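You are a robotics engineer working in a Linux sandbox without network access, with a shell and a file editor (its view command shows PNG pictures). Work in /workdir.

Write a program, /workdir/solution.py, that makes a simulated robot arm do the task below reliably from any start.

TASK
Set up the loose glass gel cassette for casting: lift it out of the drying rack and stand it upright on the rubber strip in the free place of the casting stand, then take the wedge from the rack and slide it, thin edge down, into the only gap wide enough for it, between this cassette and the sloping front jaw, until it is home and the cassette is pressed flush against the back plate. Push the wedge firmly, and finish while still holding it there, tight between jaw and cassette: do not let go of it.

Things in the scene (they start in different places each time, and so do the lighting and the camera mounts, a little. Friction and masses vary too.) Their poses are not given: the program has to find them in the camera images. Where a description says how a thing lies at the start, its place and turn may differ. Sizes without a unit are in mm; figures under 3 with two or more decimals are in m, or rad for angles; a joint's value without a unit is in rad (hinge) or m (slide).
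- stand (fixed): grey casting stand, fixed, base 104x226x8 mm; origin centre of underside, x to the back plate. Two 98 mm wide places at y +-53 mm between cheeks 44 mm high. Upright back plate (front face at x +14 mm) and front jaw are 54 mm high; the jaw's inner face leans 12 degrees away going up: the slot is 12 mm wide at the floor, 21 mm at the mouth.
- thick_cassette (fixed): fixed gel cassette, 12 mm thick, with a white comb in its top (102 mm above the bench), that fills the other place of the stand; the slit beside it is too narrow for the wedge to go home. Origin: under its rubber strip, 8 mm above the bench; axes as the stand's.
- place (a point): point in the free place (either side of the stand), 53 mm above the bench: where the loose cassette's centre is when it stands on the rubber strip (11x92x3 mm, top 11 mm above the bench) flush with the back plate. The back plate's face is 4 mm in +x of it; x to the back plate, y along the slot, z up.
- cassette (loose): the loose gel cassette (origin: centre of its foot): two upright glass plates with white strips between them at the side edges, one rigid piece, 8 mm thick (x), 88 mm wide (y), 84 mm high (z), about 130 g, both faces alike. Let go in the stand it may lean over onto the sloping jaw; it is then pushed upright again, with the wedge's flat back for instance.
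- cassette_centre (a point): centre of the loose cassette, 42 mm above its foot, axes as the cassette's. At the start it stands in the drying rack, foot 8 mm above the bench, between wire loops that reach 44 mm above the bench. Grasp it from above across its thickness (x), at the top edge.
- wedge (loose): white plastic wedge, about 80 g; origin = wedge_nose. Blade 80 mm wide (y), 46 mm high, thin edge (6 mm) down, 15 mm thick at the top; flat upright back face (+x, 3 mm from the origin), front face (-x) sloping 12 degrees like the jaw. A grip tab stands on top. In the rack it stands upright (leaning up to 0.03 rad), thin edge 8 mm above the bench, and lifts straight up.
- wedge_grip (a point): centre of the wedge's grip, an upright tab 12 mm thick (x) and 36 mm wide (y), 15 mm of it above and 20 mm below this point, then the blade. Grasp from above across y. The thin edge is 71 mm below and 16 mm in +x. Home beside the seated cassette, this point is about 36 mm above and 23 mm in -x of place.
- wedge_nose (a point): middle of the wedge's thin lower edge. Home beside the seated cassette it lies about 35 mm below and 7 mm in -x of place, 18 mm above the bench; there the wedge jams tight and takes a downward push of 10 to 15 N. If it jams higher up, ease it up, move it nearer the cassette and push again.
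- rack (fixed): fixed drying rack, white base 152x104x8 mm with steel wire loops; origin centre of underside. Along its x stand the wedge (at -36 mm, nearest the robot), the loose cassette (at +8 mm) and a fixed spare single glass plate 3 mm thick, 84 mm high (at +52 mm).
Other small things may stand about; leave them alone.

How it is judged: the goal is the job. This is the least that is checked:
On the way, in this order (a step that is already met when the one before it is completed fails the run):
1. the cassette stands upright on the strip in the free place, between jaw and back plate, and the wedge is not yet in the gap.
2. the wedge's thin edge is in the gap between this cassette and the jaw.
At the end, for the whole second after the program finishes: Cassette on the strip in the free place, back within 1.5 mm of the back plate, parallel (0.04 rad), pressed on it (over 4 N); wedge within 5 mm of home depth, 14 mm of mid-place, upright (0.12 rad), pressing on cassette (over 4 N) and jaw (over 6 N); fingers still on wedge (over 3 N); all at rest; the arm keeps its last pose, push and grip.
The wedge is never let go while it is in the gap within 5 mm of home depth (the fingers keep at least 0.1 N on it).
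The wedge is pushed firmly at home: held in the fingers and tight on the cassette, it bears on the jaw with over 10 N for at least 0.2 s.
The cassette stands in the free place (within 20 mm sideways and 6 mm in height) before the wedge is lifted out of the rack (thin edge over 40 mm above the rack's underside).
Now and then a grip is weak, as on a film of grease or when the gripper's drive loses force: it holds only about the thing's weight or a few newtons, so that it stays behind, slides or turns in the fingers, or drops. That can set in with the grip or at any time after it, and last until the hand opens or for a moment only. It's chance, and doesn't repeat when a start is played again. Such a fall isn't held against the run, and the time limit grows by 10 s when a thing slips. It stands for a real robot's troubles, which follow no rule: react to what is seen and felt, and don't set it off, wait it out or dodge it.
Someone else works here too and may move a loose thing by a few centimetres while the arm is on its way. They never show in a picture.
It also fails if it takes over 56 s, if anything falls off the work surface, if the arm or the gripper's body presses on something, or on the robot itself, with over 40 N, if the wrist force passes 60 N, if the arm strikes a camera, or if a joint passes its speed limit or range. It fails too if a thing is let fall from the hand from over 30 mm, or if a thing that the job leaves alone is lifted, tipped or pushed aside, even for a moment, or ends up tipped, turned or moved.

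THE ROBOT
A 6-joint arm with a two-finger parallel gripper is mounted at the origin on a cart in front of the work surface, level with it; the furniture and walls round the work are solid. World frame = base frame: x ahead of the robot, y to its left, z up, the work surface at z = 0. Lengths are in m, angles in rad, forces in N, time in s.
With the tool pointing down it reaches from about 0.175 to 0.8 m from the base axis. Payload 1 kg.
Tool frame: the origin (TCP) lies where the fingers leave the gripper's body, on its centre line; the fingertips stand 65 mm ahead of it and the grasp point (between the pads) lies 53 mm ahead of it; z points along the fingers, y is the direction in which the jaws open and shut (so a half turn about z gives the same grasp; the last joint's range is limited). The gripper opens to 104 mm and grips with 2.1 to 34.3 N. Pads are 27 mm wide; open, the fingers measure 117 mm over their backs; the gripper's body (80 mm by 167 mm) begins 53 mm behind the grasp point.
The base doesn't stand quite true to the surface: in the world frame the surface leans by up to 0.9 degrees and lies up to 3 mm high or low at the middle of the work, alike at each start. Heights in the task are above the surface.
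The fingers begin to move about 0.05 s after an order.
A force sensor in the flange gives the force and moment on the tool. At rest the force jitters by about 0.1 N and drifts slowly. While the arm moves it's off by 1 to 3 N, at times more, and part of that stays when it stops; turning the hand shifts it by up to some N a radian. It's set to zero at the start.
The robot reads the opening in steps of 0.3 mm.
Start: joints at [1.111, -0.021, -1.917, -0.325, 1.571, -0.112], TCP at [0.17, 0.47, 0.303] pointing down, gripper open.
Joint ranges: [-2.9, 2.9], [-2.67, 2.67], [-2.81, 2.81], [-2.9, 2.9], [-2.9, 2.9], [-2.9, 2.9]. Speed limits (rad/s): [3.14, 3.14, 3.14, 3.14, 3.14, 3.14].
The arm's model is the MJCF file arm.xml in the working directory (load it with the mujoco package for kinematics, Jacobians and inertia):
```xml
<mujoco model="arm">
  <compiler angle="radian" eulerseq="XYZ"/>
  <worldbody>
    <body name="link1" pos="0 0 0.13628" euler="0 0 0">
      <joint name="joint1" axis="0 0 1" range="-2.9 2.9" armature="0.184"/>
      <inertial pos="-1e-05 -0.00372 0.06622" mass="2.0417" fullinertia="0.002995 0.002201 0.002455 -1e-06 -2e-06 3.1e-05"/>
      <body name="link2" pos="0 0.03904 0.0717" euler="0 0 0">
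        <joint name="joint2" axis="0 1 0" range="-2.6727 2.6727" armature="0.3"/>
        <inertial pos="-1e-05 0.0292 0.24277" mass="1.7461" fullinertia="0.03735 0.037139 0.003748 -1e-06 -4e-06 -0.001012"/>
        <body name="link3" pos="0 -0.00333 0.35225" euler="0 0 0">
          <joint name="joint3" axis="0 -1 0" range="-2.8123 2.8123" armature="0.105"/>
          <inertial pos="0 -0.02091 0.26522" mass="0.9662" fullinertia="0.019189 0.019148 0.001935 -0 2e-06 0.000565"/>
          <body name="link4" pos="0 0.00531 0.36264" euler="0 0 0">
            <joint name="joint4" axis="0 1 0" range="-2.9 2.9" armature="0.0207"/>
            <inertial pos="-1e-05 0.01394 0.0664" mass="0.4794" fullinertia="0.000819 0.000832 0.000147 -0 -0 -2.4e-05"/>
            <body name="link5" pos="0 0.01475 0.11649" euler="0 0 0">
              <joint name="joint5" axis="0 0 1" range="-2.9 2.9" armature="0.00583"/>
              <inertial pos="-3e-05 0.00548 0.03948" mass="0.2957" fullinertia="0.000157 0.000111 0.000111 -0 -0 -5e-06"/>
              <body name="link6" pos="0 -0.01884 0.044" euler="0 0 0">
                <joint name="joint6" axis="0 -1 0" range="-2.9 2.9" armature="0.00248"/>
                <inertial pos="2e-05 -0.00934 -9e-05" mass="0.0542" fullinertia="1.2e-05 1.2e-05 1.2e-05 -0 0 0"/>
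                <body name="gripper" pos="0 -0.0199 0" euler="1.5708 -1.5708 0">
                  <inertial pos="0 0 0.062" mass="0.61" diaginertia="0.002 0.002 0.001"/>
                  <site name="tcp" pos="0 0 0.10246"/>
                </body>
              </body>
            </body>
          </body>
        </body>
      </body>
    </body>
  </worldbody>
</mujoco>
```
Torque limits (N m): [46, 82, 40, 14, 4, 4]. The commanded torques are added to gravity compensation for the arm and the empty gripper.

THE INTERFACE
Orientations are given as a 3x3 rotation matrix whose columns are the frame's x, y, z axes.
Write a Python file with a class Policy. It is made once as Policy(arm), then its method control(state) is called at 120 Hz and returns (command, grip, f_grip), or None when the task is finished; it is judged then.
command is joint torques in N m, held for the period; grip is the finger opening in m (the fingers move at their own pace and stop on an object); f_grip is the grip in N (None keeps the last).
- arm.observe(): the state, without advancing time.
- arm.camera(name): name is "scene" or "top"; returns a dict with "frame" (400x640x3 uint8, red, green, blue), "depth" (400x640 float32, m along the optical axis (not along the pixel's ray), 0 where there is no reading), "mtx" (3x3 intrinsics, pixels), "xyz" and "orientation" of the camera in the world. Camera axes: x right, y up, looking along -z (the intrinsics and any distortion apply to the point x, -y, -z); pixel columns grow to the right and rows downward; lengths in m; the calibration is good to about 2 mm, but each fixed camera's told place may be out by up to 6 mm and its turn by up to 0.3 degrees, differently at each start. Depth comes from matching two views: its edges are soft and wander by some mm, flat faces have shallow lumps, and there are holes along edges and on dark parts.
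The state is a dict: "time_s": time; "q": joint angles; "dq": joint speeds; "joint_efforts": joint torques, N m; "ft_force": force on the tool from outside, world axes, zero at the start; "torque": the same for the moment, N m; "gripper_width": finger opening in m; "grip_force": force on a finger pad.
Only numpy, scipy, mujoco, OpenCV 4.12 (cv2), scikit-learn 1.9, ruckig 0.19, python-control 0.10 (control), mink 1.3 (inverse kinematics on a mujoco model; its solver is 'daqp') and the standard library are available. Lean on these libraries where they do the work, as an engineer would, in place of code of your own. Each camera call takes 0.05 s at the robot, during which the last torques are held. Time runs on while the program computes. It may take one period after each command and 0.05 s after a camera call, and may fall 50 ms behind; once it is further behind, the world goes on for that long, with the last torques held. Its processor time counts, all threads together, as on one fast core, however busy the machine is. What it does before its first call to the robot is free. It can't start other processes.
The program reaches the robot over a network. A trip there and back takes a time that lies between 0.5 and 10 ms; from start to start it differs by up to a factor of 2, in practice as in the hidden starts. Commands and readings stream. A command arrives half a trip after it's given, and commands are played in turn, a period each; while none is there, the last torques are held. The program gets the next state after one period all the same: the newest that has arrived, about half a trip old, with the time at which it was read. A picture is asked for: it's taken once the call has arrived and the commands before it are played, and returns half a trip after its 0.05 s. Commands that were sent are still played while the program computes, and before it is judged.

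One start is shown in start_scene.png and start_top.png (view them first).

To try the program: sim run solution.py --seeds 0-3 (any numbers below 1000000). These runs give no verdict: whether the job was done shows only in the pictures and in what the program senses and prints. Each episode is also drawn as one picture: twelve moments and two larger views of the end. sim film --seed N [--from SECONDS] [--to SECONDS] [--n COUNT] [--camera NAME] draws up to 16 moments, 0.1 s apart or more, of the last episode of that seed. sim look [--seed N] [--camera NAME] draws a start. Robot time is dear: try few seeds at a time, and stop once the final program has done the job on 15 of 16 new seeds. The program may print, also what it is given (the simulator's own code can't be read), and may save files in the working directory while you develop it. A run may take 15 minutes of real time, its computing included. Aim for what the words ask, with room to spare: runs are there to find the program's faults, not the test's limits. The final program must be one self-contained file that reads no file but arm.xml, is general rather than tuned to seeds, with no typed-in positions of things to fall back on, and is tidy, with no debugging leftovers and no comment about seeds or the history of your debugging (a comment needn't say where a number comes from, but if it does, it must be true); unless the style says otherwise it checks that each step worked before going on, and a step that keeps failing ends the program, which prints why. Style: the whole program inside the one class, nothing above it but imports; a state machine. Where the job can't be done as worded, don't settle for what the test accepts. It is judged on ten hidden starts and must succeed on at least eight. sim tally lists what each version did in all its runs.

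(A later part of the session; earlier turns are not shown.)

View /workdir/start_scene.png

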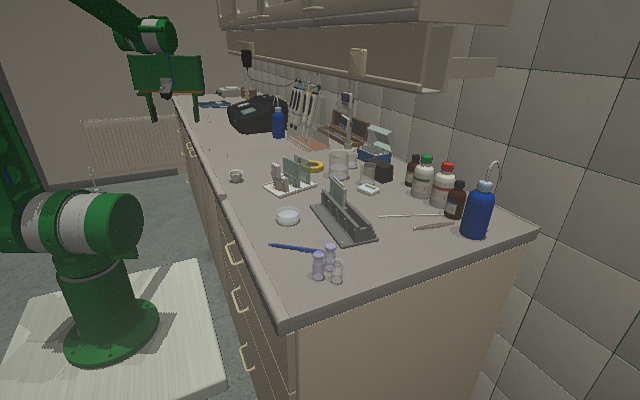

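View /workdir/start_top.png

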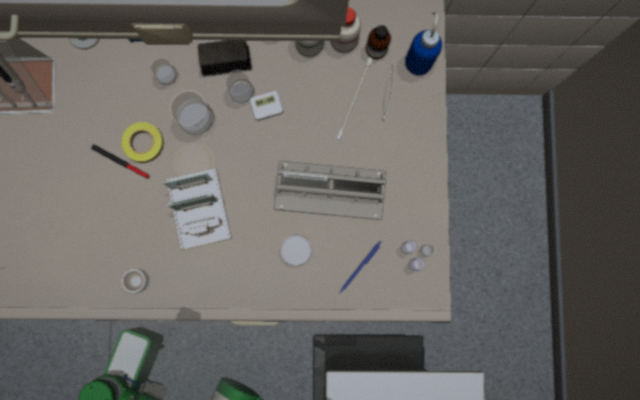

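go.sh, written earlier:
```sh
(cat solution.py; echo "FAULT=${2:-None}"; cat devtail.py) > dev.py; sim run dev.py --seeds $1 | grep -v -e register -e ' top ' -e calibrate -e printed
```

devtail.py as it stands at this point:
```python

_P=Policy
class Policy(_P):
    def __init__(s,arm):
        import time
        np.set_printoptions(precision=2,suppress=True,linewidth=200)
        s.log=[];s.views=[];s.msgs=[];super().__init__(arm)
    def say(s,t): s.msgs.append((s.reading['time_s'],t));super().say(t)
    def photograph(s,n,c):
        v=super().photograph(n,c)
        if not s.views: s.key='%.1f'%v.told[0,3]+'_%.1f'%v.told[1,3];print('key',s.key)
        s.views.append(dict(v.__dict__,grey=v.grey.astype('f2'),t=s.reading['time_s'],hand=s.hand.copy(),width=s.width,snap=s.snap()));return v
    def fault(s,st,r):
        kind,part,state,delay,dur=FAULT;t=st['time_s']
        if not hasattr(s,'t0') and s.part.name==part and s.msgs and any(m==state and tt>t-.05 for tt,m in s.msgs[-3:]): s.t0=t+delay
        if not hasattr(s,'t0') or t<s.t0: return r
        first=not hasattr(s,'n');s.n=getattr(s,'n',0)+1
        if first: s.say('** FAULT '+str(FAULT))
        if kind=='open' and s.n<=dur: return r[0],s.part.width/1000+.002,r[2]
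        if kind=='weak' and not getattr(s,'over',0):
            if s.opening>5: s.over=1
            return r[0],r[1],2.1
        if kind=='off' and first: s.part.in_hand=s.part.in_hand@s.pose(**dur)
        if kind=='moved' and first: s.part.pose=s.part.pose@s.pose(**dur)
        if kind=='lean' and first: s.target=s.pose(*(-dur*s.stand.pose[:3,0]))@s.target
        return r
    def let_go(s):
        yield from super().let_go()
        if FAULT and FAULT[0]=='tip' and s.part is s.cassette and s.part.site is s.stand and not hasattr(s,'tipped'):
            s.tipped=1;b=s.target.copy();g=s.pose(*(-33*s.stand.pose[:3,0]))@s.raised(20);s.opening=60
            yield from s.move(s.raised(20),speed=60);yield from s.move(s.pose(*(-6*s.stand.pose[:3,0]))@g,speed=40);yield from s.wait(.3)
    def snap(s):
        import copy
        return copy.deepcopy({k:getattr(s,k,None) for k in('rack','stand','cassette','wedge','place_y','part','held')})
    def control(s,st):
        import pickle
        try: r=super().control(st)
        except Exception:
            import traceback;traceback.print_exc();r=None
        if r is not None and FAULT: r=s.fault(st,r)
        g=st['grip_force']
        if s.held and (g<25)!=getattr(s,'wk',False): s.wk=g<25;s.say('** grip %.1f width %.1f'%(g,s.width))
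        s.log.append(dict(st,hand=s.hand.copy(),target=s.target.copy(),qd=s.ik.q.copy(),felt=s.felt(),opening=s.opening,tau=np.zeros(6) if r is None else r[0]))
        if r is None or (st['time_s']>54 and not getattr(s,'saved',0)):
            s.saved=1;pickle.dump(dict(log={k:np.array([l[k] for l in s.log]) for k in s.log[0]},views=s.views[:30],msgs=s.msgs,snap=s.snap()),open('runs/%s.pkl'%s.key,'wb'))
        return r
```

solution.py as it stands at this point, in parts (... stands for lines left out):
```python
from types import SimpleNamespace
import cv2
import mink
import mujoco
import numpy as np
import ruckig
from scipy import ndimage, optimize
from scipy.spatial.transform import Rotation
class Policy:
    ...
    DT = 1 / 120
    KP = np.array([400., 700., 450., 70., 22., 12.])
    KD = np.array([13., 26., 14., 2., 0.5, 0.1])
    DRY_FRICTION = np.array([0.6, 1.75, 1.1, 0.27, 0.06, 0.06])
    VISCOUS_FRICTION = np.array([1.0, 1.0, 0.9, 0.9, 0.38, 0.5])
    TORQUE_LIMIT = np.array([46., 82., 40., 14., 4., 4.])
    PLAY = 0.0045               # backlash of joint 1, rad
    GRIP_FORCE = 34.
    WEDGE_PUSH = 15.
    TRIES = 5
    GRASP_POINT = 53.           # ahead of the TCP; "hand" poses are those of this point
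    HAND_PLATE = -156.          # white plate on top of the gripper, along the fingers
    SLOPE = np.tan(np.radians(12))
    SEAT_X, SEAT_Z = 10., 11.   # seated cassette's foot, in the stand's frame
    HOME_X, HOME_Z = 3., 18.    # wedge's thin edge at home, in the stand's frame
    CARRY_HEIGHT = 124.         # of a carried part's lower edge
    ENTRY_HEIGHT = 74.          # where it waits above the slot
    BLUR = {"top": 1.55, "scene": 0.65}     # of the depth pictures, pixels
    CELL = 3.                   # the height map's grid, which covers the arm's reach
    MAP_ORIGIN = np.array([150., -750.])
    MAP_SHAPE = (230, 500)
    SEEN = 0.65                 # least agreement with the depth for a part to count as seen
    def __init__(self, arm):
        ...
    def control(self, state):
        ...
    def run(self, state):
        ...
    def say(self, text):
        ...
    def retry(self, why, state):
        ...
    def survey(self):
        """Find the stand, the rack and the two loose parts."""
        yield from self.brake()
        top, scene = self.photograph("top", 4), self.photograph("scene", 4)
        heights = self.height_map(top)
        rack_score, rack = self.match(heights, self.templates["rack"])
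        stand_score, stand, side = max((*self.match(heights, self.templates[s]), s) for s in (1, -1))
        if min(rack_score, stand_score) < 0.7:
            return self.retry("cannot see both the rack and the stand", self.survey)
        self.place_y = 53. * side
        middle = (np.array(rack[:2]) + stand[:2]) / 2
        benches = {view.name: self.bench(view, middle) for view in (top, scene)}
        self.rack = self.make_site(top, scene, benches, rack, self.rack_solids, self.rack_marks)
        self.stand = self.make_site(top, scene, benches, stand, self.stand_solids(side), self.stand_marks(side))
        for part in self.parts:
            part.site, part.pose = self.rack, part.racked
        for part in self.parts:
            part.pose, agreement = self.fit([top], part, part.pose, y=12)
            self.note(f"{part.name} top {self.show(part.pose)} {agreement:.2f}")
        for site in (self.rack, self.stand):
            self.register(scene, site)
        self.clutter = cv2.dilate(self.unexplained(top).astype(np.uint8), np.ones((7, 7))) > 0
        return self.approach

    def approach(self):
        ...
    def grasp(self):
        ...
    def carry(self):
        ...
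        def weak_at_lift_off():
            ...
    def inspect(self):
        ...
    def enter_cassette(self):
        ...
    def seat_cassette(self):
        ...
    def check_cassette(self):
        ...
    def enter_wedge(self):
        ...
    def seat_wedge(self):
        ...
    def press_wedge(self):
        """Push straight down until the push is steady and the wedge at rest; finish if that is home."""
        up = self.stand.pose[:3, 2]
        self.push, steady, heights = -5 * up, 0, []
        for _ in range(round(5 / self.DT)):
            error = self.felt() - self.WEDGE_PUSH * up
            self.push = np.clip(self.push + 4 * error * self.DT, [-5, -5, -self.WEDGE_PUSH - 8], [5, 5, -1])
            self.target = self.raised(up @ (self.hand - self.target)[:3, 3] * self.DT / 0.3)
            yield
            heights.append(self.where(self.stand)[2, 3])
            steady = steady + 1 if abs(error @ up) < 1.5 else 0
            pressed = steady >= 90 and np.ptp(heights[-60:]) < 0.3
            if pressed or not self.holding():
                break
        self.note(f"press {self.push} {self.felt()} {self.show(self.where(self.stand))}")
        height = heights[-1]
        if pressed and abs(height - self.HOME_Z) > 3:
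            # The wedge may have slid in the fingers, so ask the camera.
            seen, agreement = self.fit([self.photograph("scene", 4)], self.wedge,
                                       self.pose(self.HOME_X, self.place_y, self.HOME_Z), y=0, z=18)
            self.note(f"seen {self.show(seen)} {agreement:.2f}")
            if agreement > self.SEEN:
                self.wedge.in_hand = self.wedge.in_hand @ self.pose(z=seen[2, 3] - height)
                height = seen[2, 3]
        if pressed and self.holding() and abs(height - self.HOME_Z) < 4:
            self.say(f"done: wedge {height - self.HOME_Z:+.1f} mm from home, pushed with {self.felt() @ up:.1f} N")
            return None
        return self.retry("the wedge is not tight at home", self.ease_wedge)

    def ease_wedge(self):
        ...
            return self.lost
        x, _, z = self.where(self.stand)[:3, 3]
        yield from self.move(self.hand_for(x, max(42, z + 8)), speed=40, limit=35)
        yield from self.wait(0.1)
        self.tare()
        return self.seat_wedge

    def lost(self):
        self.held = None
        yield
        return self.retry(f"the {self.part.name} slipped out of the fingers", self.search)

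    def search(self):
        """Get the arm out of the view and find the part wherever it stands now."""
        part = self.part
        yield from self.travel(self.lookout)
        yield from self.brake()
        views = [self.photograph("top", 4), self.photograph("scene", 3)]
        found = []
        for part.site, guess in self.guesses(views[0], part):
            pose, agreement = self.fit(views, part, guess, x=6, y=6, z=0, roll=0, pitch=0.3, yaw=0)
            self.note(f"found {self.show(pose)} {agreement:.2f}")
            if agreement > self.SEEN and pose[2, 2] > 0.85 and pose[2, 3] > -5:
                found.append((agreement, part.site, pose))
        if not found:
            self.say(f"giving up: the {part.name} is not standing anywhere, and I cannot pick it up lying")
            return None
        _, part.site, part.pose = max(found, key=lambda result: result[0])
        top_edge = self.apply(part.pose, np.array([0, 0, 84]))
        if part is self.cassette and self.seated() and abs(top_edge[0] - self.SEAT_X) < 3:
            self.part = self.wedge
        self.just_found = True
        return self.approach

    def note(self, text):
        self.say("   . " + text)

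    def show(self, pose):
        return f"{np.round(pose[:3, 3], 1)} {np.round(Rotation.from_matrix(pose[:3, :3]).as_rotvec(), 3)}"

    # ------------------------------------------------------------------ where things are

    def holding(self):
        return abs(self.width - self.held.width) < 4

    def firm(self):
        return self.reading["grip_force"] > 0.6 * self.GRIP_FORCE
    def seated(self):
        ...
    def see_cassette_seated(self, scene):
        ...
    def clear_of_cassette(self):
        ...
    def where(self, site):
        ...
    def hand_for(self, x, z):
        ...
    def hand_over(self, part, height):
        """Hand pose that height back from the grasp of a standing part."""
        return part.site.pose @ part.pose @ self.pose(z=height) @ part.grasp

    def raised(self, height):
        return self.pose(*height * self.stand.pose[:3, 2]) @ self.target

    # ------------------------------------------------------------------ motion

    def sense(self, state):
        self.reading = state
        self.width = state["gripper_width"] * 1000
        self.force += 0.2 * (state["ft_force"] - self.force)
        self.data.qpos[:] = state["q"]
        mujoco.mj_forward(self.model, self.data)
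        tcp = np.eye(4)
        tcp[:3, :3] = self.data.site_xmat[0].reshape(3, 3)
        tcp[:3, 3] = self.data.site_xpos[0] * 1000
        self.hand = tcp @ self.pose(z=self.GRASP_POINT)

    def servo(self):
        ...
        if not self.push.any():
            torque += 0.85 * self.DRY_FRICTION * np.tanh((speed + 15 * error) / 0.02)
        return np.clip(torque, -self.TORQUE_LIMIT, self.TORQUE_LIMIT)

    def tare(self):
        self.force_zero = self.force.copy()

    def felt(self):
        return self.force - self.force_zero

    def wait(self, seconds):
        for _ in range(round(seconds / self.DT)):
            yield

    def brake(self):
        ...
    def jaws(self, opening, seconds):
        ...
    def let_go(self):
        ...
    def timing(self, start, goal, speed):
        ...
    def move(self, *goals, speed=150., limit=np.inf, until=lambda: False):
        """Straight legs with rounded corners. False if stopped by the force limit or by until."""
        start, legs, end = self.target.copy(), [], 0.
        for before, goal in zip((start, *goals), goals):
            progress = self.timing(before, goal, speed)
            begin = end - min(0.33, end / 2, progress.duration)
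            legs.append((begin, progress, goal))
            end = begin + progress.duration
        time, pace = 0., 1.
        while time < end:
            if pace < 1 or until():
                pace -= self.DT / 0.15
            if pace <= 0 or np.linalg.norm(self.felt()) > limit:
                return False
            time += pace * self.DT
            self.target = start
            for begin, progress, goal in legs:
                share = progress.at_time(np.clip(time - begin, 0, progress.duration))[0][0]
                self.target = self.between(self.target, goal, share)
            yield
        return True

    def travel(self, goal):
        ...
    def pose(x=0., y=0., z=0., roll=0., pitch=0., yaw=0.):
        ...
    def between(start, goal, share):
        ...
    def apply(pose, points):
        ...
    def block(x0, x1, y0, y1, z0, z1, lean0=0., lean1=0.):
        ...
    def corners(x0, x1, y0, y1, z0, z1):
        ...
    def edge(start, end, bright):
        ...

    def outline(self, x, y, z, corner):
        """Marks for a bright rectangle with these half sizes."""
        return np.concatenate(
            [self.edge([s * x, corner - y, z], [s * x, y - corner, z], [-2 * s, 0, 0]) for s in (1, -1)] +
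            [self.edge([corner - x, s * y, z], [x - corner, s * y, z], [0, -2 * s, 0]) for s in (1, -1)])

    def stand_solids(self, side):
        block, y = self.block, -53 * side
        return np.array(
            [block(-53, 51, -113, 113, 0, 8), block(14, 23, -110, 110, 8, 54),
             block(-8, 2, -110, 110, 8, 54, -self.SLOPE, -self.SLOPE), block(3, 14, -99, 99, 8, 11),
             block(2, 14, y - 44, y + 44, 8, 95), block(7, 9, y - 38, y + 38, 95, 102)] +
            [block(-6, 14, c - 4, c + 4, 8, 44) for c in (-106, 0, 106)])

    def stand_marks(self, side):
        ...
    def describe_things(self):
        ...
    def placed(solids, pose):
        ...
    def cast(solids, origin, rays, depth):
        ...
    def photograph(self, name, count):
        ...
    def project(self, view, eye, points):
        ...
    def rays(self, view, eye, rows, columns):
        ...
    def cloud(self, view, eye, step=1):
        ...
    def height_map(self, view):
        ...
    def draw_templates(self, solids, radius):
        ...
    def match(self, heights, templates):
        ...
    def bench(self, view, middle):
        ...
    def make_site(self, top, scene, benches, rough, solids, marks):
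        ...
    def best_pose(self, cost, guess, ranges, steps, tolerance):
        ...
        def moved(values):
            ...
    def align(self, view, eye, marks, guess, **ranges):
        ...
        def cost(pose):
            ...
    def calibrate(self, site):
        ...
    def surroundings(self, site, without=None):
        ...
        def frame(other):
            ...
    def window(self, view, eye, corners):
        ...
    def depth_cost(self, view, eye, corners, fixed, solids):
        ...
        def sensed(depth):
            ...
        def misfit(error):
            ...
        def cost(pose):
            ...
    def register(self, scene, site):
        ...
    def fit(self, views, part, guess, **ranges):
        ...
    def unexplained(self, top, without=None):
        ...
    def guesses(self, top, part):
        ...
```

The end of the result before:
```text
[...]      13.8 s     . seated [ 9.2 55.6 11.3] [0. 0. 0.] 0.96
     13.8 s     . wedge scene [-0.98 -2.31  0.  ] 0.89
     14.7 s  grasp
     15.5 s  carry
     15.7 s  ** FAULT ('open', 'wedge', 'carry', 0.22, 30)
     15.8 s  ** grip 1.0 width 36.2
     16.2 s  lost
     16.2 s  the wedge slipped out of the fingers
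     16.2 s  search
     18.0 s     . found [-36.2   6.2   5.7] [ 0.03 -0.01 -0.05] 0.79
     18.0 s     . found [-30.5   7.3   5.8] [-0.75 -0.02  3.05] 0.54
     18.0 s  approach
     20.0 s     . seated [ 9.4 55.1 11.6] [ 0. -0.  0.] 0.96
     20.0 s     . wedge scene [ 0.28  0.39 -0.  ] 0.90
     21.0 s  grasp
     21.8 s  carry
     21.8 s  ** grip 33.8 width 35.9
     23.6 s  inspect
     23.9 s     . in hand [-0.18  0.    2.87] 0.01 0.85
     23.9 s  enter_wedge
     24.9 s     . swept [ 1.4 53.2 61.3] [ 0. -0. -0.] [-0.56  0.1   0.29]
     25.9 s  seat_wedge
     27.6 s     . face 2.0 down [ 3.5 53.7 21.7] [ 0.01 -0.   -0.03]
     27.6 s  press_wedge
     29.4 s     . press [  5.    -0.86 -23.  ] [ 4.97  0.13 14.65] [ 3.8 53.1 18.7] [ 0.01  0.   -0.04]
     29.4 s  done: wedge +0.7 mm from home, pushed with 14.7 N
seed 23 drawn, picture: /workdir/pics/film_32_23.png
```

```bash
cd /workdir; python - <<'E'
s=open('solution.py').read()
def rep(a,b):
    global s
    assert s.count(a)==1,a
    s=s.replace(a,b)
rep("            self.target = self.raised(up @ (self.hand - self.target)[:3, 3] * self.DT / 0.3)\n","""            # Yield to the wedge, but hardly sideways: the fingertips must stay over its blade.
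            self.target = self.between(self.target, self.hand, self.DT / 0.3)
            self.target[:2, 3] = np.clip(self.target[:2, 3], line - 1.5, line + 1.5)
""")
rep("        up = self.stand.pose[:3, 2]\n","        up, line = self.stand.pose[:3, 2], self.target[:2, 3].copy()\n")
rep("[-5, -5, -self.WEDGE_PUSH - 8], [5, 5, -1]","[-8, -8, -self.WEDGE_PUSH - 10], [8, 8, -1]")
rep("""        top_edge = self""","""        if part.site is self.rack:      # between its own loops, only its y is in doubt
            racked = self.pose(y=part.pose[1, 3]) @ part.racked
            if abs(self.apply(part.pose, part.corners) - self.apply(racked, part.corners)).max() < 7:
                part.pose = racked
        top_edge = self""")
rep("""            part.pose, agreement = self.fit([top], part, part.pose, y=12)
            self.note(f"{part.name} top {self.show(part.pose)} {agreement:.2f}")
""","""            part.pose, _ = self.fit([top], part, part.pose, y=12)
""")
rep("""pushed with {self.felt() @ up:.1f} N")""","""pushed with {self.felt() @ up:.1f} N, "
                     f"grip {self.reading['grip_force']:.1f} N")""")
open('noted.py','w').write(s)
import re
i=s.index("    def note(");j=s.index("    # ------------------------------------------------------------------ where")
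s=s[:i]+s[j:]
s=re.sub(r"\n *self\.note\(.*","",s)
open('solution.py','w').write(s)
E
sed -i 's/cat solution.py/cat noted.py/' go.sh; cat solution.py; awk 'length>120' solution.py
```

```text
from types import SimpleNamespace

import cv2
import mink
import mujoco
import numpy as np
import ruckig
from scipy import ndimage, optimize
from scipy.spatial.transform import Rotation


class Policy:
    """Stands the gel cassette in the casting stand and wedges it tight.

    A state machine: each state is a generator that yields once per control period and returns
    the next state. Poses are 4x4 matrices; lengths are in mm except at the robot's interface.
    A "site" (rack, stand) holds its pose in the world and both cameras' poses in its own frame.
    """

    DT = 1 / 120
    KP = np.array([400., 700., 450., 70., 22., 12.])
    KD = np.array([13., 26., 14., 2., 0.5, 0.1])
    DRY_FRICTION = np.array([0.6, 1.75, 1.1, 0.27, 0.06, 0.06])
    VISCOUS_FRICTION = np.array([1.0, 1.0, 0.9, 0.9, 0.38, 0.5])
    TORQUE_LIMIT = np.array([46., 82., 40., 14., 4., 4.])
    PLAY = 0.0045               # backlash of joint 1, rad
    GRIP_FORCE = 34.
    WEDGE_PUSH = 15.
    TRIES = 5

    GRASP_POINT = 53.           # ahead of the TCP; "hand" poses are those of this point
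    HAND_PLATE = -156.          # white plate on top of the gripper, along the fingers
    SLOPE = np.tan(np.radians(12))
    SEAT_X, SEAT_Z = 10., 11.   # seated cassette's foot, in the stand's frame
    HOME_X, HOME_Z = 3., 18.    # wedge's thin edge at home, in the stand's frame
    CARRY_HEIGHT = 124.         # of a carried part's lower edge
    ENTRY_HEIGHT = 74.          # where it waits above the slot

    BLUR = {"top": 1.55, "scene": 0.65}     # of the depth pictures, pixels
    CELL = 3.                   # the height map's grid, which covers the arm's reach
    MAP_ORIGIN = np.array([150., -750.])
    MAP_SHAPE = (230, 500)
    SEEN = 0.65                 # least agreement with the depth for a part to count as seen

    def __init__(self, arm):
        self.arm = arm
        self.model = mujoco.MjModel.from_xml_path("arm.xml")
        self.data = mujoco.MjData(self.model)
        self.ik = mink.Configuration(self.model)
        self.ik_task = mink.FrameTask("tcp", "site", position_cost=1., orientation_cost=1.)
        self.ik_limits = [mink.ConfigurationLimit(self.model),
                          mink.VelocityLimit(self.model, {f"joint{i}": 2.5 for i in range(1, 7)})]
        self.describe_things()

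        self.force = np.zeros(3)            # smoothed wrist force
        self.sense(arm.observe())
        self.tare()
        self.ik.update(self.reading["q"])
        self.motor1 = self.reading["q"][0]
        self.lookout = self.hand.copy()     # the start pose hides nothing from the cameras
        self.target = self.hand.copy()
        self.target_speed = np.zeros(6)
        self.push = np.zeros(3)             # force the hand is to exert on top of its servo
        self.braked = False
        self.opening = 104.
        self.held = None
        self.just_found = False
        self.failures = {}
        self.part = self.cassette
        self.machine = self.run(self.survey)

    def control(self, state):
        self.sense(state)
        try:
            next(self.machine)
        except StopIteration:
            return None
        return self.servo(), self.opening / 1000, self.GRIP_FORCE

    # ------------------------------------------------------------------ state machine

    def run(self, state):
        while state is not None:
            self.say(state.__name__)
            state = yield from state()

    def say(self, text):
        print(f"{self.reading['time_s']:5.1f} s  {text}")

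    def retry(self, why, state):
        """The state to go on with after a failed step, or None if it has failed too often."""
        self.failures[why] = self.failures.get(why, 0) + 1
        if self.failures[why] >= self.TRIES:
            self.say(f"giving up: {why}")
            return None
        self.say(why)
        return state

    def survey(self):
        """Find the stand, the rack and the two loose parts."""
        yield from self.brake()
        top, scene = self.photograph("top", 4), self.photograph("scene", 4)
        heights = self.height_map(top)
        rack_score, rack = self.match(heights, self.templates["rack"])
        stand_score, stand, side = max((*self.match(heights, self.templates[s]), s) for s in (1, -1))
        if min(rack_score, stand_score) < 0.7:
            return self.retry("cannot see both the rack and the stand", self.survey)
        self.place_y = 53. * side
        middle = (np.array(rack[:2]) + stand[:2]) / 2
        benches = {view.name: self.bench(view, middle) for view in (top, scene)}
        self.rack = self.make_site(top, scene, benches, rack, self.rack_solids, self.rack_marks)
        self.stand = self.make_site(top, scene, benches, stand, self.stand_solids(side), self.stand_marks(side))
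        for part in self.parts:
            part.site, part.pose = self.rack, part.racked
        for part in self.parts:
            part.pose, _ = self.fit([top], part, part.pose, y=12)
        for site in (self.rack, self.stand):
            self.register(scene, site)
        self.clutter = cv2.dilate(self.unexplained(top).astype(np.uint8), np.ones((7, 7))) > 0
        return self.approach

    def approach(self):
        """Hover over the part, then check that it is still where it was."""
        part = self.part
        self.opening = part.width + 34
        yield from self.travel(self.hand_over(part, 44))
        yield from self.brake()
        self.calibrate(part.site)
        scene = self.photograph("scene", 3)
        if part is self.wedge and not self.see_cassette_seated(scene):
            self.part = self.cassette
            return self.retry("the cassette has left the strip", self.search)
        seen, agreement = self.fit([scene], part, part.pose, x=6, y=30)
        shift = (np.linalg.inv(part.pose) @ seen)[:3, 3]
        just_found, self.just_found = self.just_found, False
        if agreement > self.SEEN and np.linalg.norm(shift) < 7:
            part.pose = part.pose @ self.pose(y=shift[1] / 2)
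        elif agreement > self.SEEN or not just_found:
            return self.retry(f"the {part.name} is not where it was", self.search)
        yield from self.move(self.hand_over(part, 40))
        self.tare()
        if not (yield from self.move(self.hand_over(part, 0), speed=90, limit=8)):
            return self.retry(f"the fingers hit something at the {part.name}", self.search)
        return self.grasp

    def grasp(self):
        """Close on the part and check the width and strength of the grip."""
        part = self.part
        yield from self.wait(0.1)
        yield from self.jaws(part.width - 6, 0.4)
        self.opening = 0.
        yield from self.wait(0.25)
        # The pads centre and square the part; along them it stays where it stood.
        shift = (np.linalg.inv(self.hand) @ self.hand_over(part, 0))[:3, 3]
        part.in_hand = self.pose(x=shift[0], z=shift[2]) @ np.linalg.inv(part.grasp)
        self.held = part
        if not self.holding():
            yield from self.let_go()
            return self.retry(f"missed the {part.name}", self.search)
        if not self.firm():
            yield from self.let_go()
            return self.retry(f"weak grip on the {part.name}", self.grasp)
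        return self.carry

    def carry(self):
        """Lift the part out and bring it over the free place."""
        part = self.part
        start, foot = self.target.copy(), part.pose[2, 3]

        def weak_at_lift_off():
            return not self.firm() and self.where(part.site)[2, 3] < foot + 14

        x = 3.5 if part is self.cassette else self.clear_of_cassette()
        self.tare()
        arrived = yield from self.move(
            self.raised(self.CARRY_HEIGHT - foot), self.hand_for(x, self.CARRY_HEIGHT),
            self.hand_for(x, self.ENTRY_HEIGHT), speed=400, limit=25,
            until=lambda: weak_at_lift_off() or not self.holding())
        if not self.holding():
            return self.lost
        if arrived:
            return self.inspect
        if np.linalg.norm(self.target[:3, 3] - start[:3, 3]) < 45:
            yield from self.move(start, speed=80, limit=12)
            yield from self.let_go()
            return self.retry(f"the {part.name} did not come out cleanly", self.approach)
        yield from self.move(self.raised(25))
        yield from self.move(self.hand_for(x, self.CARRY_HEIGHT), limit=25)
        return self.retry(f"the {part.name} hit something on the way", self.inspect)

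    def inspect(self):
        """Look whether the part has slid or turned in the fingers, and allow for it."""
        part = self.part
        yield from self.brake()
        self.calibrate(self.stand)
        part.site, expected = self.stand, self.where(self.stand)
        seen, agreement = self.fit([self.photograph("scene", 3)], part, expected, **part.slips)
        if not self.holding():
            return self.lost
        slip = np.linalg.inv(expected) @ seen
        middle = part.corners.mean(axis=0)
        shift, turn = self.apply(slip, middle) - middle, Rotation.from_matrix(slip[:3, :3]).magnitude()
        if agreement < self.SEEN:
            self.say(f"cannot see the {part.name} clearly in the hand; going on by feel")
        elif np.linalg.norm(shift) > 6.5 or turn > 0.12:
            self.say(f"the {part.name} sits {np.linalg.norm(shift):.0f} mm and {turn:.2f} rad off in the fingers")
            part.in_hand = part.in_hand @ slip
        else:
            part.in_hand = part.in_hand @ self.pose(*shift * part.trust)
        return self.enter_cassette if part is self.cassette else self.enter_wedge

    def enter_cassette(self):
        """Lower the cassette through the slot's mouth and past the cheeks."""
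        yield from self.move(self.hand_for(3.5, 62), speed=80, limit=15)
        self.tare()
        entered = yield from self.move(self.hand_for(6, 32), speed=45, limit=5)
        if not self.holding():
            return self.lost
        if entered:
            return self.seat_cassette
        height = self.where(self.stand)[2, 3]
        yield from self.move(self.hand_for(3.5, self.ENTRY_HEIGHT), speed=80)
        axis, obstacle = ("x", "the slot's rim") if height > 50 else ("y", "a cheek")
        why = f"the cassette landed on {obstacle}"
        count = self.failures.get(why, 0)      # look again first, then try either side in turn
        self.cassette.in_hand = self.cassette.in_hand @ self.pose(**{axis: 4. * count * (-1) ** count})
        return self.retry(why, self.inspect)

    def seat_cassette(self):
        """Feel for the back plate, slide down it to the strip and let go."""
        yield from self.move(self.hand_for(self.SEAT_X + 7, 32), speed=20, limit=3)
        yield from self.wait(0.15)
        back = self.where(self.stand)[0, 3] - self.SEAT_X
        if self.firm() and abs(back) < 4:
            self.stand.pose = self.stand.pose @ self.pose(x=back)
        yield from self.move(self.hand_for(self.SEAT_X, 30), speed=30)
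        self.tare()
        yield from self.move(self.hand_for(self.SEAT_X + 0.5, self.SEAT_Z - 9), speed=30, limit=5)
        yield from self.wait(0.1)
        if not self.holding():
            return self.lost
        floor = self.where(self.stand)[2, 3] - self.SEAT_Z
        if floor > 6:
            yield from self.move(self.hand_for(3.5, self.ENTRY_HEIGHT), speed=60)
            return self.retry("the cassette stopped above the strip", self.inspect)
        yield from self.move(self.hand_for(self.SEAT_X, self.SEAT_Z + floor - 0.5), speed=30)
        yield from self.wait(0.1)
        yield from self.let_go()
        yield from self.move(self.raised(55))
        return self.check_cassette

    def check_cassette(self):
        """Look whether the cassette stands on the strip; leaning on the jaw will do."""
        yield from self.brake()
        if not self.see_cassette_seated(self.photograph("scene", 3)):
            return self.retry("the cassette is not on the strip", self.search)
        self.part = self.wedge
        return self.approach

    def enter_wedge(self):
        """Sweep the cassette upright with the wedge's back, then lower the wedge into the gap."""
        self.tare()
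        yield from self.move(self.hand_for(self.clear_of_cassette(), 61), speed=80, limit=10)
        self.tare()
        yield from self.move(self.hand_for(self.HOME_X - 1.5, 61), speed=40, limit=4)
        self.cassette.pose = self.pose(self.SEAT_X, self.place_y, self.SEAT_Z)
        x = self.where(self.stand)[0, 3]
        yield from self.move(self.hand_for(min(x, self.HOME_X - 1.5), 60), speed=40)
        self.tare()
        entered = yield from self.move(self.hand_for(min(x, self.HOME_X - 1.5), 42), speed=35, limit=6)
        if not self.holding():
            return self.lost
        if entered:
            return self.seat_wedge
        yield from self.move(self.hand_for(x - 3, self.ENTRY_HEIGHT), speed=60)
        self.wedge.in_hand = self.wedge.in_hand @ self.pose(x=-2.5)
        return self.retry("the wedge missed the gap", self.inspect)

    def seat_wedge(self):
        """Feel for the cassette's face and slide down it until the wedge bites."""
        face = self.HOME_X
        if self.firm():     # in a weak grip the wedge would only turn
            yield from self.move(self.hand_for(face + 7, 42), speed=20, limit=3, until=lambda: not self.firm())
            yield from self.wait(0.15)
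            touch = self.where(self.stand)[0, 3]
            if self.firm() and touch < face + 5:
                face = touch
        yield from self.move(self.hand_for(face, 40), speed=30)
        self.tare()
        yield from self.move(self.hand_for(face + 0.5, self.HOME_Z - 6), speed=30, limit=6)
        return self.press_wedge if self.holding() else self.lost

    def press_wedge(self):
        """Push straight down until the push is steady and the wedge at rest; finish if that is home."""
        up, line = self.stand.pose[:3, 2], self.target[:2, 3].copy()
        self.push, steady, heights = -5 * up, 0, []
        for _ in range(round(5 / self.DT)):
            error = self.felt() - self.WEDGE_PUSH * up
            self.push = np.clip(self.push + 4 * error * self.DT, [-8, -8, -self.WEDGE_PUSH - 10], [8, 8, -1])
            # Yield to the wedge, but hardly sideways: the fingertips must stay over its blade.
            self.target = self.between(self.target, self.hand, self.DT / 0.3)
            self.target[:2, 3] = np.clip(self.target[:2, 3], line - 1.5, line + 1.5)
            yield
            heights.append(self.where(self.stand)[2, 3])
            steady = steady + 1 if abs(error @ up) < 1.5 else 0
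            pressed = steady >= 90 and np.ptp(heights[-60:]) < 0.3
            if pressed or not self.holding():
                break
        height = heights[-1]
        if pressed and abs(height - self.HOME_Z) > 3:
            # The wedge may have slid in the fingers, so ask the camera.
            seen, agreement = self.fit([self.photograph("scene", 4)], self.wedge,
< truncated lines 313-573 >
...r x, s in ((-6.5, -2), (14.5, 2))]
        return np.concatenate(screws + mouth)

    def describe_things(self):
        block = self.block
        # slips: how far it can move between the pads; trust: weight of the camera's in-hand offset
        self.cassette = SimpleNamespace(
            name="cassette", solids=np.array([block(-4, 4, -44, 44, 0, 84)]),
            corners=self.corners(-4, 4, -44, 44, 0, 84), width=8., weight=1.3,
            racked=self.pose(8, 0, 8), grasp=self.pose(z=66, roll=np.pi, yaw=np.pi / 2),
            slips=dict(y=24, z=24, roll=0.4), trust=np.array([0, 0.4, 0]))
        self.wedge = SimpleNamespace(
            name="wedge", solids=np.array([block(-3, 3, -40, 40, 0, 46, -self.SLOPE),
                                           block(-22, 3, -18, 18, 44, 51), block(-22, -10, -18, 18, 51, 86)]),
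            corners=self.corners(-22, 3, -40, 40, 0, 86), width=36., weight=0.8,
            racked=self.pose(-36, 0, 8), grasp=self.pose(-16, 0, 62, roll=np.pi),
            slips=dict(x=12, z=24, pitch=0.4), trust=np.array([0.4, 0, 0.4]))
        self.parts = (self.cassette, self.wedge)
        self.rack_solids = np.array(
            [block(-76, 76, -52, 52, 0, 8), block(50.5, 53.5, -44, 44, 8, 92)] +
            [block(x - 1, x + 1, -30, 30, 42, 44) for x in (-48, -30, 2, 14, 48, 56)])
        self.rack_marks = self.outline(75, 52, 9, 6)
        self.hand_marks = self.outline(20, 80, self.HAND_PLATE, 8)
        full_rack = np.concatenate([self.rack_solids] + [self.placed(p.solids, p.racked) for p in self.parts])
        self.templates = {"rack": self.draw_templates(full_rack, 32),
                          1: self.draw_templates(self.stand_solids(1), 42),
                          -1: self.draw_templates(self.stand_solids(-1), 42)}

    @staticmethod
    def placed(solids, pose):
        return solids @ np.linalg.inv(pose)

    @staticmethod
    def cast(solids, origin, rays, depth):
        """Depth at which each ray (3 x n) meets a solid, if nearer than the depth given."""
        for planes in solids.astype(np.float32):
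            slope = planes[:, :3] @ rays
            meet = -(planes @ np.append(origin, 1)).astype(np.float32)[:, None] / (slope + 1e-12)
            enter = np.where(slope < 0, meet, 0).max(axis=0)
            leave = np.where(slope < 0, np.inf, meet).min(axis=0)
            depth = np.where((enter < leave) & (enter < depth), enter, depth)
        return depth

    # ------------------------------------------------------------------ vision

    def photograph(self, name, count):
        """Average of several pictures. The arm must be braked."""
        shots = [self.arm.camera(name) for _ in range(count)]
        self.sense(self.arm.observe())
        valid = sum((shot["depth"] > 0).astype(np.float32) for shot in shots)
        depth = 1000 * sum(shot["depth"] for shot in shots) / np.maximum(valid, 1)
        told = np.eye(4)
        told[:3, :3], told[:3, 3] = shots[0]["orientation"], 1000 * shots[0]["xyz"]
        grey = sum(cv2.cvtColor(shot["frame"], cv2.COLOR_RGB2GRAY).astype(np.float32) for shot in shots) / count
        return SimpleNamespace(name=name, depth=depth * (valid >= count / 2), grey=grey,
                               mtx=shots[0]["mtx"], told=told)

    def project(self, view, eye, points):
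        """Picture rows and columns of points given in the frame in which the camera stands at eye."""
        x, y, z = ((points - eye[:3, 3]) @ eye[:3, :3]).T
        return np.array([view.mtx[1, 2] + view.mtx[1, 1] * y / z, view.mtx[0, 2] - view.mtx[0, 0] * x / z])

    def rays(self, view, eye, rows, columns):
        return eye[:3, :3] @ np.array([(columns.ravel() - view.mtx[0, 2]) / view.mtx[0, 0],
                                       (view.mtx[1, 2] - rows.ravel()) / view.mtx[1, 1], -np.ones(rows.size)])

    def cloud(self, view, eye, step=1):
        rows, columns = step * np.array(np.nonzero(view.depth[::step, ::step]))
        return (self.rays(view, eye, rows, columns) * view.depth[rows, columns]).T + eye[:3, 3]

    def height_map(self, view):
        points = self.cloud(view, view.told)
        cells = np.round((points[:, :2] - self.MAP_ORIGIN) / self.CELL).astype(int)
        keep = ((cells >= 0) & (cells < self.MAP_SHAPE)).all(axis=1)
        heights = np.full(self.MAP_SHAPE, -15, np.float32)
        np.maximum.at(heights, tuple(cells[keep].T), np.minimum(points[keep, 2], 120).astype(np.float32))
        return cv2.GaussianBlur(heights, (0, 0), 1)

    def draw_templates(self, solids, radius):
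        """Height maps of a fixture at every turn that leaves its front towards the robot."""
        far = 1e5
        grid = self.CELL * np.mgrid[-radius:radius + 1, -radius:radius + 1].reshape(2, -1)
        rays = np.vstack([grid / far, -np.ones(grid.shape[1])]).astype(np.float32)
        templates = []
        for yaw in np.radians(np.arange(-60, 61, 4)):
            depth = self.cast(self.placed(solids, self.pose(yaw=yaw)), [0, 0, far], rays, np.float32(far))
            heights = cv2.GaussianBlur((far - depth).reshape(2 * radius + 1, -1), (0, 0), 1.3)
            templates.append((yaw, heights))
        return templates

    def match(self, heights, templates):
        """Best correlation of any template with the height map, and its x, y, yaw."""
        found = []
        for yaw, template in templates:
            _, score, _, (column, row) = cv2.minMaxLoc(cv2.matchTemplate(heights, template, cv2.TM_CCOEFF_NORMED))
            x, y = self.MAP_ORIGIN + self.CELL * (np.array([row, column]) + len(template) // 2)
            found.append((score, (x, y, yaw)))
        return max(found)

    def bench(self, view, middle):
        """The world's axes laid onto the bench as this camera sees it around the work."""
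        points = self.cloud(view, view.told, 3)
        points = points[(np.linalg.norm(points[:, :2] - middle, axis=1) < 300) & (abs(points[:, 2]) < 30)]
        basis, plane = np.c_[points[:, :2], np.ones(len(points))], [0, 0, np.median(points[:, 2])]
        for band in (8, 5, 3, 3):
            near = abs(basis @ plane - points[:, 2]) < band
            plane = np.linalg.lstsq(basis[near], points[near, 2], rcond=None)[0]
        return np.array([0, 0, plane[2], plane[1], -plane[0]])

    def make_site(self, top, scene, benches, rough, solids, marks):
        """Sharpen a fixture's rough pose on the top camera's colour picture."""
        eyes = {view.name: np.linalg.inv(self.pose(*benches[view.name])) @ view.told for view in (top, scene)}
        rough = self.pose(*rough[:2], yaw=rough[2])
        found, _ = self.align(top, eyes["top"], marks, rough, x=6, y=8, yaw=0.1)
        return SimpleNamespace(pose=self.pose(*(benches["top"] + benches["scene"]) / 2) @ found, solids=solids,
                               calibrated=False,
                               eyes={name: np.linalg.inv(found) @ eye for name, eye in eyes.items()})

    def best_pose(self, cost, guess, ranges, steps, tolerance):
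        """Pose of least cost near a guess: a grid over the ranges given, then a simplex."""
        def moved(values):
            return guess @ self.pose(**dict(zip(ranges, values * steps)))

        counts = np.round(np.array(list(ranges.values())) / steps)
        start = optimize.brute(lambda v: cost(moved(v)), [slice(-n, n + 1) for n in counts], finish=None)
        best = optimize.minimize(lambda v: cost(moved(v)), start, method="Nelder-Mead", options={
            "initial_simplex": start + np.vstack([np.eye(len(steps)), -0.5 * np.ones(len(steps))]) / 2,
            "xatol": tolerance, "fatol": np.inf, "maxfev": 50 * len(steps)})
        return moved(best.x), best.fun

    def align(self, view, eye, marks, guess, **ranges):
        """Pose near the guess at which the marks show the most contrast."""
        def cost(pose):
            pixels = self.project(view, eye, self.apply(pose, marks.reshape(-1, 3)))
            bright, dark = ndimage.map_coordinates(view.grey, pixels, order=1).reshape(-1, 2).T
            return -np.mean(bright - dark)

        steps = np.array([0.02 if axis == "yaw" else 2. for axis in ranges])
        pose, least = self.best_pose(cost, guess, ranges, steps, 0.05)
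        return pose, -least

    def calibrate(self, site):
        """Tie a site to the robot, once, by finding the hand's white plate in the top picture."""
        if site.calibrated:
            return
        top = self.photograph("top", 2)
        eye = site.eyes["top"]
        hand = np.linalg.inv(site.pose) @ self.hand
        points = self.apply(np.linalg.inv(hand), self.cloud(top, eye, 2)) - [0, 0, self.HAND_PLATE]
        on_plate = (abs(points) < [14, 70, 22]).all(axis=1) & (abs(points[:, 1]) > 45)
        if on_plate.sum() < 20:
            return
        seen = hand @ self.pose(z=np.median(points[on_plate, 2]))
        seen, contrast = self.align(top, eye, self.hand_marks, seen, x=14, y=14)
        if contrast > 10:
            shift = self.pose(*site.pose[:3, :3] @ (hand - seen)[:3, 3])
            for other in (self.rack, self.stand):
                if not other.calibrated:
                    other.pose = shift @ other.pose
            site.calibrated = True

    def surroundings(self, site, without=None):
        """Solids of the fixtures, the standing parts and the fingers, in a site's frame."""
        def frame(other):
            return site.eyes["top"] @ np.linalg.inv(other.eyes["top"])

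        half = self.width / 2
        fingers = np.array([self.block(-13, 13, y, y + 8, -53, 12) for y in (half, -half - 8)])
        return np.concatenate(
            [self.placed(fingers, np.linalg.inv(site.pose) @ self.hand)] +
            [self.placed(other.solids, frame(other)) for other in (self.rack, self.stand)] +
            [self.placed(part.solids, frame(part.site) @ part.pose) for part in self.parts if part is not without])

    def window(self, view, eye, corners):
        """Pixels around some corners, their rays, and the depth of the bench along them."""
        pixels = self.project(view, eye, corners)
        low = np.clip(pixels.min(axis=1).astype(int) - 3, 0, np.array(view.depth.shape) - 8)
        high = np.clip(pixels.max(axis=1).astype(int) + 5, low + 8, view.depth.shape)
        rows, columns = np.mgrid[low[0]:high[0], low[1]:high[1]]
        rays = self.rays(view, eye, rows, columns).astype(np.float32)
        return (rows, columns), rays, np.float32(eye[2, 3]) / np.maximum(-rays[2], 0.2)

    def depth_cost(self, view, eye, corners, fixed, solids):
        """Function of the solids' pose: the change in depth misfit they make, seen and at best."""
        pixels, rays, bench = self.window(view, eye, corners)
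        origin = eye[:3, 3]
        far = np.float32(((origin - corners) @ eye[:3, 2]).max() + 30)
        behind = self.cast(fixed, origin, rays, bench)
        seen = np.minimum(view.depth[pixels], far)

        def sensed(depth):
            return np.minimum(cv2.GaussianBlur(depth.reshape(seen.shape), (0, 0), self.BLUR[view.name]), far)

        def misfit(error):
            return np.log1p((error[seen > 0] / 8) ** 2).sum()

        empty = sensed(behind)
        misfit_without = misfit(empty - seen)

        def cost(pose):
            depth = sensed(self.cast(self.placed(solids, pose), origin, rays, behind))
            return np.array([misfit(depth - seen) - misfit_without, -misfit(depth - empty)])

        return cost

    def register(self, scene, site):
        """Shift the scene camera's pose so that it agrees with the top camera on a site."""
        x, y = -site.solids[0, [1, 3], 3]
        solids = np.concatenate([site.solids] + [self.placed(p.solids, p.pose) for p in self.parts if p.site is site])
        cost = self.depth_cost(scene, site.eyes["scene"], self.corners(-x, x, -y, y, 0, 95), solids[:0], solids)
        shift, _ = self.best_pose(lambda pose: cost(pose)[0], np.eye(4), dict(x=12, y=12, z=0), np.full(3, 6.), 0.05)
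        site.eyes["scene"] = np.linalg.inv(shift) @ site.eyes["scene"]

    def fit(self, views, part, guess, **ranges):
        """The part's pose near a guess, and its agreement with the depth (1 full, 0 not there)."""
        reach = 8 + np.array([ranges.get(axis, 0) for axis in "xyz"])
        reach = reach + 50 * np.array([ranges.get("pitch", 0), ranges.get("roll", 0), 0])
        corners = self.apply(guess, part.corners + np.sign(part.corners - part.corners.mean(0)) * reach)
        fixed = self.surroundings(part.site, part)
        costs = [self.depth_cost(view, part.site.eyes[view.name], corners, fixed, part.solids) for view in views]
        pivot = self.pose(*-part.corners.mean(0))
        steps = np.array([6. if axis in "xyz" else 0.1 for axis in ranges])
        pose, _ = self.best_pose(lambda pose: sum(cost(pose @ pivot)[0] for cost in costs),
                                 guess @ np.linalg.inv(pivot), ranges, steps, 0.05)
        seen, possible = sum(cost(pose @ pivot) for cost in costs)
        return pose @ pivot, seen / min(possible, -1)

    def unexplained(self, top, without=None):
        """Mask of the top picture: what stands near the fixtures, well above all that is known."""
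        eye = self.rack.eyes["top"]
        box = self.corners(-150, 150, -190, 190, 0, 0)
        to_rack = eye @ np.linalg.inv(self.stand.eyes["top"])
        pixels, rays, bench = self.window(top, eye, np.concatenate([box, self.apply(to_rack, box)]))
        known = self.cast(self.surroundings(self.rack, without), eye[:3, 3], rays, bench)
        known = cv2.erode(known.reshape(pixels[0].shape), np.ones((3, 3)))
        mask = np.zeros(top.depth.shape, bool)
        mask[pixels] = (top.depth[pixels] > 0) & (top.depth[pixels] < cv2.GaussianBlur(known, (0, 0), 1.5) - 22)
        return mask

    def guesses(self, top, part):
        """Sites and rough upright poses for the part at the largest new things in the top picture."""
        labels, _ = ndimage.label(self.unexplained(top, part) & ~self.clutter)
        areas = np.bincount(labels.ravel())[1:]
        for blob in np.argsort(-areas)[:3]:
            if areas[blob] < 40:
                break
            rows, columns = np.nonzero(labels == blob + 1)
            points = (self.rays(top, np.eye(4), rows, columns) * top.depth[rows, columns]).T
            site = min((self.rack, self.stand),
                       key=lambda s: np.linalg.norm(self.apply(s.eyes["top"], points.mean(axis=0))))
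            points = self.apply(site.eyes["top"], points)
            height = np.percentile(points[:, 2], 95)
            ridge = points[points[:, 2] > height - 15, :2].mean(axis=0)
            across = np.linalg.svd(points[:, :2] - points[:, :2].mean(axis=0), full_matrices=False)[2][-1]
            yaw = np.arctan(across[1] / across[0])
            for turn in [yaw] if part is self.cassette else [yaw, yaw + np.pi]:
                yield site, self.pose(*ridge, max(height - 80, 0), yaw=turn) @ self.pose(x=-part.grasp[0, 3])
```

```bash
cd /workdir; cat > strip.py <<'E'
import re
s=open('noted.py').read()
i=s.index("    def note(");j=s.index("    # ------------------------------------------------------------------ where")
open('solution.py','w').write(re.sub(r"\n *self\.note\(.*","",s[:i]+s[j:]))
E
python - <<'E'
s=open('noted.py').read()
def rep(a,b):
    global s
    assert s.count(a)==1,a
    s=s.replace(a,b)
rep("""speed=400, limit=25,
            until=lambda: weak_at_lift_off() or not self.holding())""","speed=400, limit=25, until=weak_at_lift_off)")
rep("            if pace < 1 or until():","            if pace < 1 or until() or (self.held and not self.holding()):")
rep("False if stopped by the force limit or by until.","False if cut short by force, by until or by a lost part.")
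rep("""        yield from self.move(self.raised(25))
        yield from self.move(self.hand_for(x, self.CARRY_HEIGHT), limit=25)
        return self.retry(f"the {part.name} hit something on the way\"""","""        yield from self.move(self.raised(self.CARRY_HEIGHT + 15 - self.where(self.stand)[2, 3]))
        yield from self.move(self.hand_for(x, self.CARRY_HEIGHT), limit=25)
        return self.retry(f"the {part.name} was held up on the way\"""")
rep("abs(back) < 4","abs(back) < 2.5")
rep("The arm must be braked.","The arm must be at rest: its torques are held meanwhile.")
rep("at every turn that leaves its front towards the robot.","at turns of up to 60 degrees either way.")
rep("the start pose hides nothing from the cameras","the start pose leaves the work in plain view")
rep("which covers the arm's reach","over the bench in front of the arm")
rep("Hand pose that height back from the grasp of a standing part.","Hand pose for grasping a standing part, drawn back along the fingers by a height.")
rep("The pads centre and square the part; along them","The pads centre the part between them; along them")
rep("Function of the solids' pose: the change in depth misfit they make, seen and at best.","Function of the solids' pose: how they change the depth misfit, and how a perfect match would.")
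rep('''    def placed(solids, pose):
''','''    def placed(solids, pose):
        """The solids' planes after moving them to a pose."""
''')
rep('''    def sense(self, state):
''','''    def sense(self, state):
        """Take in a reading: opening, smoothed force and the hand's pose."""
''')
rep('''    def felt(self):
''','''    def felt(self):
        """Force on the hand since the last tare, in world axes."""
''')
rep('''    def lost(self):
''','''    def lost(self):
        """The fingers have closed on nothing."""
''')
rep('''    def stand_solids(self, side):
''','''    def stand_solids(self, side):
        """The stand with its free place on this side and the thick cassette on the other."""
''')
rep('''    def describe_things(self):
''','''    def describe_things(self):
        """Shapes, grasps and picture marks, each in the thing's own frame."""
''')
rep("        if min(rack_score, stand_score) < 0.7:","        if min(rack_score, stand_score) < 0.6:")
open('noted.py','w').write(s)
s=open('devtail.py').read()
s=s.replace("    def snap(s):","""    def press_wedge(s):
        n=yield from super().press_wedge()
        if FAULT and FAULT[0]=='ease' and not hasattr(s,'eased'): s.eased=1;return s.ease_wedge
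        return n
    def snap(s):""")
open('devtail.py','w').write(s)
E
python strip.py
f(){ sh go.sh $1 "$2" | grep -v -e survey -e '1 run'; }
f 24 "('ease','x','x',0,0)"|sed -n '1,3p;/enter_wedge/,$p'; f 25 "('open','wedge','carry',0.9,5)"|sed -n '1,3p;/check_cas/,$p'; f 26 "('moved','cassette','approach',0.5,dict(y=25))"
```

```text
seed 24: ran (29.28 s, 0.68 s of it while the program computed)
  peaks (forces smoothed over 0.04 s; joint_speed as a share of its limit): {'wrist_N': 15.35, 'joint_speed': 0.66}
    key 350.8_209.4
     18.8 s  enter_wedge
     19.9 s     . swept [  1.6 -53.4  61.5] [-0. -0.  0.] [-0.43 -0.21 -0.63]
     20.9 s  seat_wedge
     22.7 s     . face 3.4 down [  4.1 -53.6  19. ] [-0. -0.  0.]
     22.7 s  press_wedge
     24.0 s     . press [  4.24   0.79 -17.54] [ 0.49  0.06 14.69] [  4.  -53.6  18.8] [-0. -0.  0.]
     24.0 s  done: wedge +0.8 mm from home, pushed with 14.7 N, grip 34.0 N
     24.0 s  ease_wedge
     25.0 s  seat_wedge
     26.6 s     . face 3.5 down [  4.  -53.4  19. ] [-0. -0.  0.]
     26.6 s  press_wedge
     28.0 s     . press [  4.24  -1.06 -17.36] [ 0.64 -0.13 14.72] [  3.9 -53.4  18.8] [-0.  0.  0.]
     28.0 s  done: wedge +0.8 mm from home, pushed with 14.7 N, grip 34.0 N
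seed 24 drawn, picture: /workdir/pics/film_33_24.png
seed 25: ran (25.44 s, 0.68 s of it while the program computed)
  peaks (forces smoothed over 0.04 s; joint_speed as a share of its limit): {'wrist_N': 18.88, 'joint_speed': 0.65}
    key 334.2_220.9
     11.8 s  check_cassette
     12.1 s     . seated [10.5 51.8  9.7] [ 0. -0.  0.] 0.95
     12.1 s  approach
     14.0 s     . seated [10.6 52.3 10.1] [0. 0. 0.] 0.97
     14.0 s     . wedge scene [-0.21  0.91  0.  ] 0.93
     15.0 s  grasp
     16.2 s  weak grip on the wedge
     16.2 s  grasp
     17.0 s  carry
     17.9 s  ** FAULT ('open', 'wedge', 'carry', 0.9, 5)
     17.9 s  ** grip 0.8 width 36.2
     18.0 s  ** grip 34.3 width 35.7
     18.9 s  inspect
     19.1 s     . in hand [  0.7    0.   -17.64] 0.03 0.92
     19.1 s  the wedge sits 18 mm and 0.03 rad off in the fingers
     19.1 s  enter_wedge
     20.1 s     . swept [ 1.6 53.  61.4] [-0. -0. -0.] [ 0.07  0.05 -0.48]
     21.1 s  seat_wedge
     22.9 s     . face 5.6 down [ 5.  54.2 18.9] [0. 0. 0.]
     22.9 s  press_wedge
     24.1 s     . press [  0.89   0.8  -17.78] [-0.43  0.18 15.79] [ 3.8 54.1 16. ] [0.   0.01 0.  ]
     24.1 s  done: wedge -2.0 mm from home, pushed with 15.8 N, grip 34.0 N
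seed 25 drawn, picture: /workdir/pics/film_34_25.png
seed 26: ran (29.35 s, 0.74 s of it while the program computed)
  peaks (forces smoothed over 0.04 s; joint_speed as a share of its limit): {'wrist_N': 17.87, 'joint_speed': 0.67}
    key 331.3_187.0
      0.5 s  approach
      0.9 s  ** FAULT ('moved', 'cassette', 'approach', 0.5, {'y': 25})
      2.8 s     . cassette scene [ -0.19 -25.28   0.  ] 0.94
      2.8 s  the cassette is not where it was
      2.8 s  search
      4.9 s     . found [ 7.  -6.7  8.2] [-0.01  0.03  0.02] 0.93
      4.9 s  approach
      6.7 s     . cassette scene [-0.3  -0.79  0.  ] 0.95
      7.7 s  grasp
      8.4 s  carry
     10.5 s  inspect
     10.9 s     . in hand [-0.   -0.25 -0.66] 0.01 0.95
     10.9 s  enter_cassette
     12.4 s  seat_cassette
     14.3 s     . back 0.5 floor 0.5
     15.8 s  check_cassette
     16.0 s     . seated [  9.5 -52.   10.8] [0.   0.01 0.  ] 0.94
     16.0 s  approach
     18.1 s     . seated [  9.4 -52.6  10.4] [0.   0.02 0.  ] 0.96
     18.1 s     . wedge scene [ 0.06 -0.62  0.  ] 0.87
     19.1 s  grasp
     19.8 s  carry
     22.0 s  inspect
     22.2 s     . in hand [ 0.07 -0.   -0.67] 0.03 0.97
     22.2 s  enter_wedge
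     23.3 s     . swept [  1.7 -53.2  61.6] [ 0. -0.  0.] [-0.57  0.31 -0.5 ]
     24.3 s  seat_wedge
     26.1 s     . face 3.3 down [  4.1 -53.7  20.1] [-0. -0. -0.]
     26.1 s  press_wedge
     28.1 s     . press [  7.24   1.03 -19.35] [-0.77  0.16 15.9 ] [  4.6 -53.6  18.6] [-0. -0.  0.]
     28.1 s  done: wedge +0.6 mm from home, pushed with 15.9 N, grip 34.0 N
seed 26 drawn, picture: /workdir/pics/film_35_26.png
```

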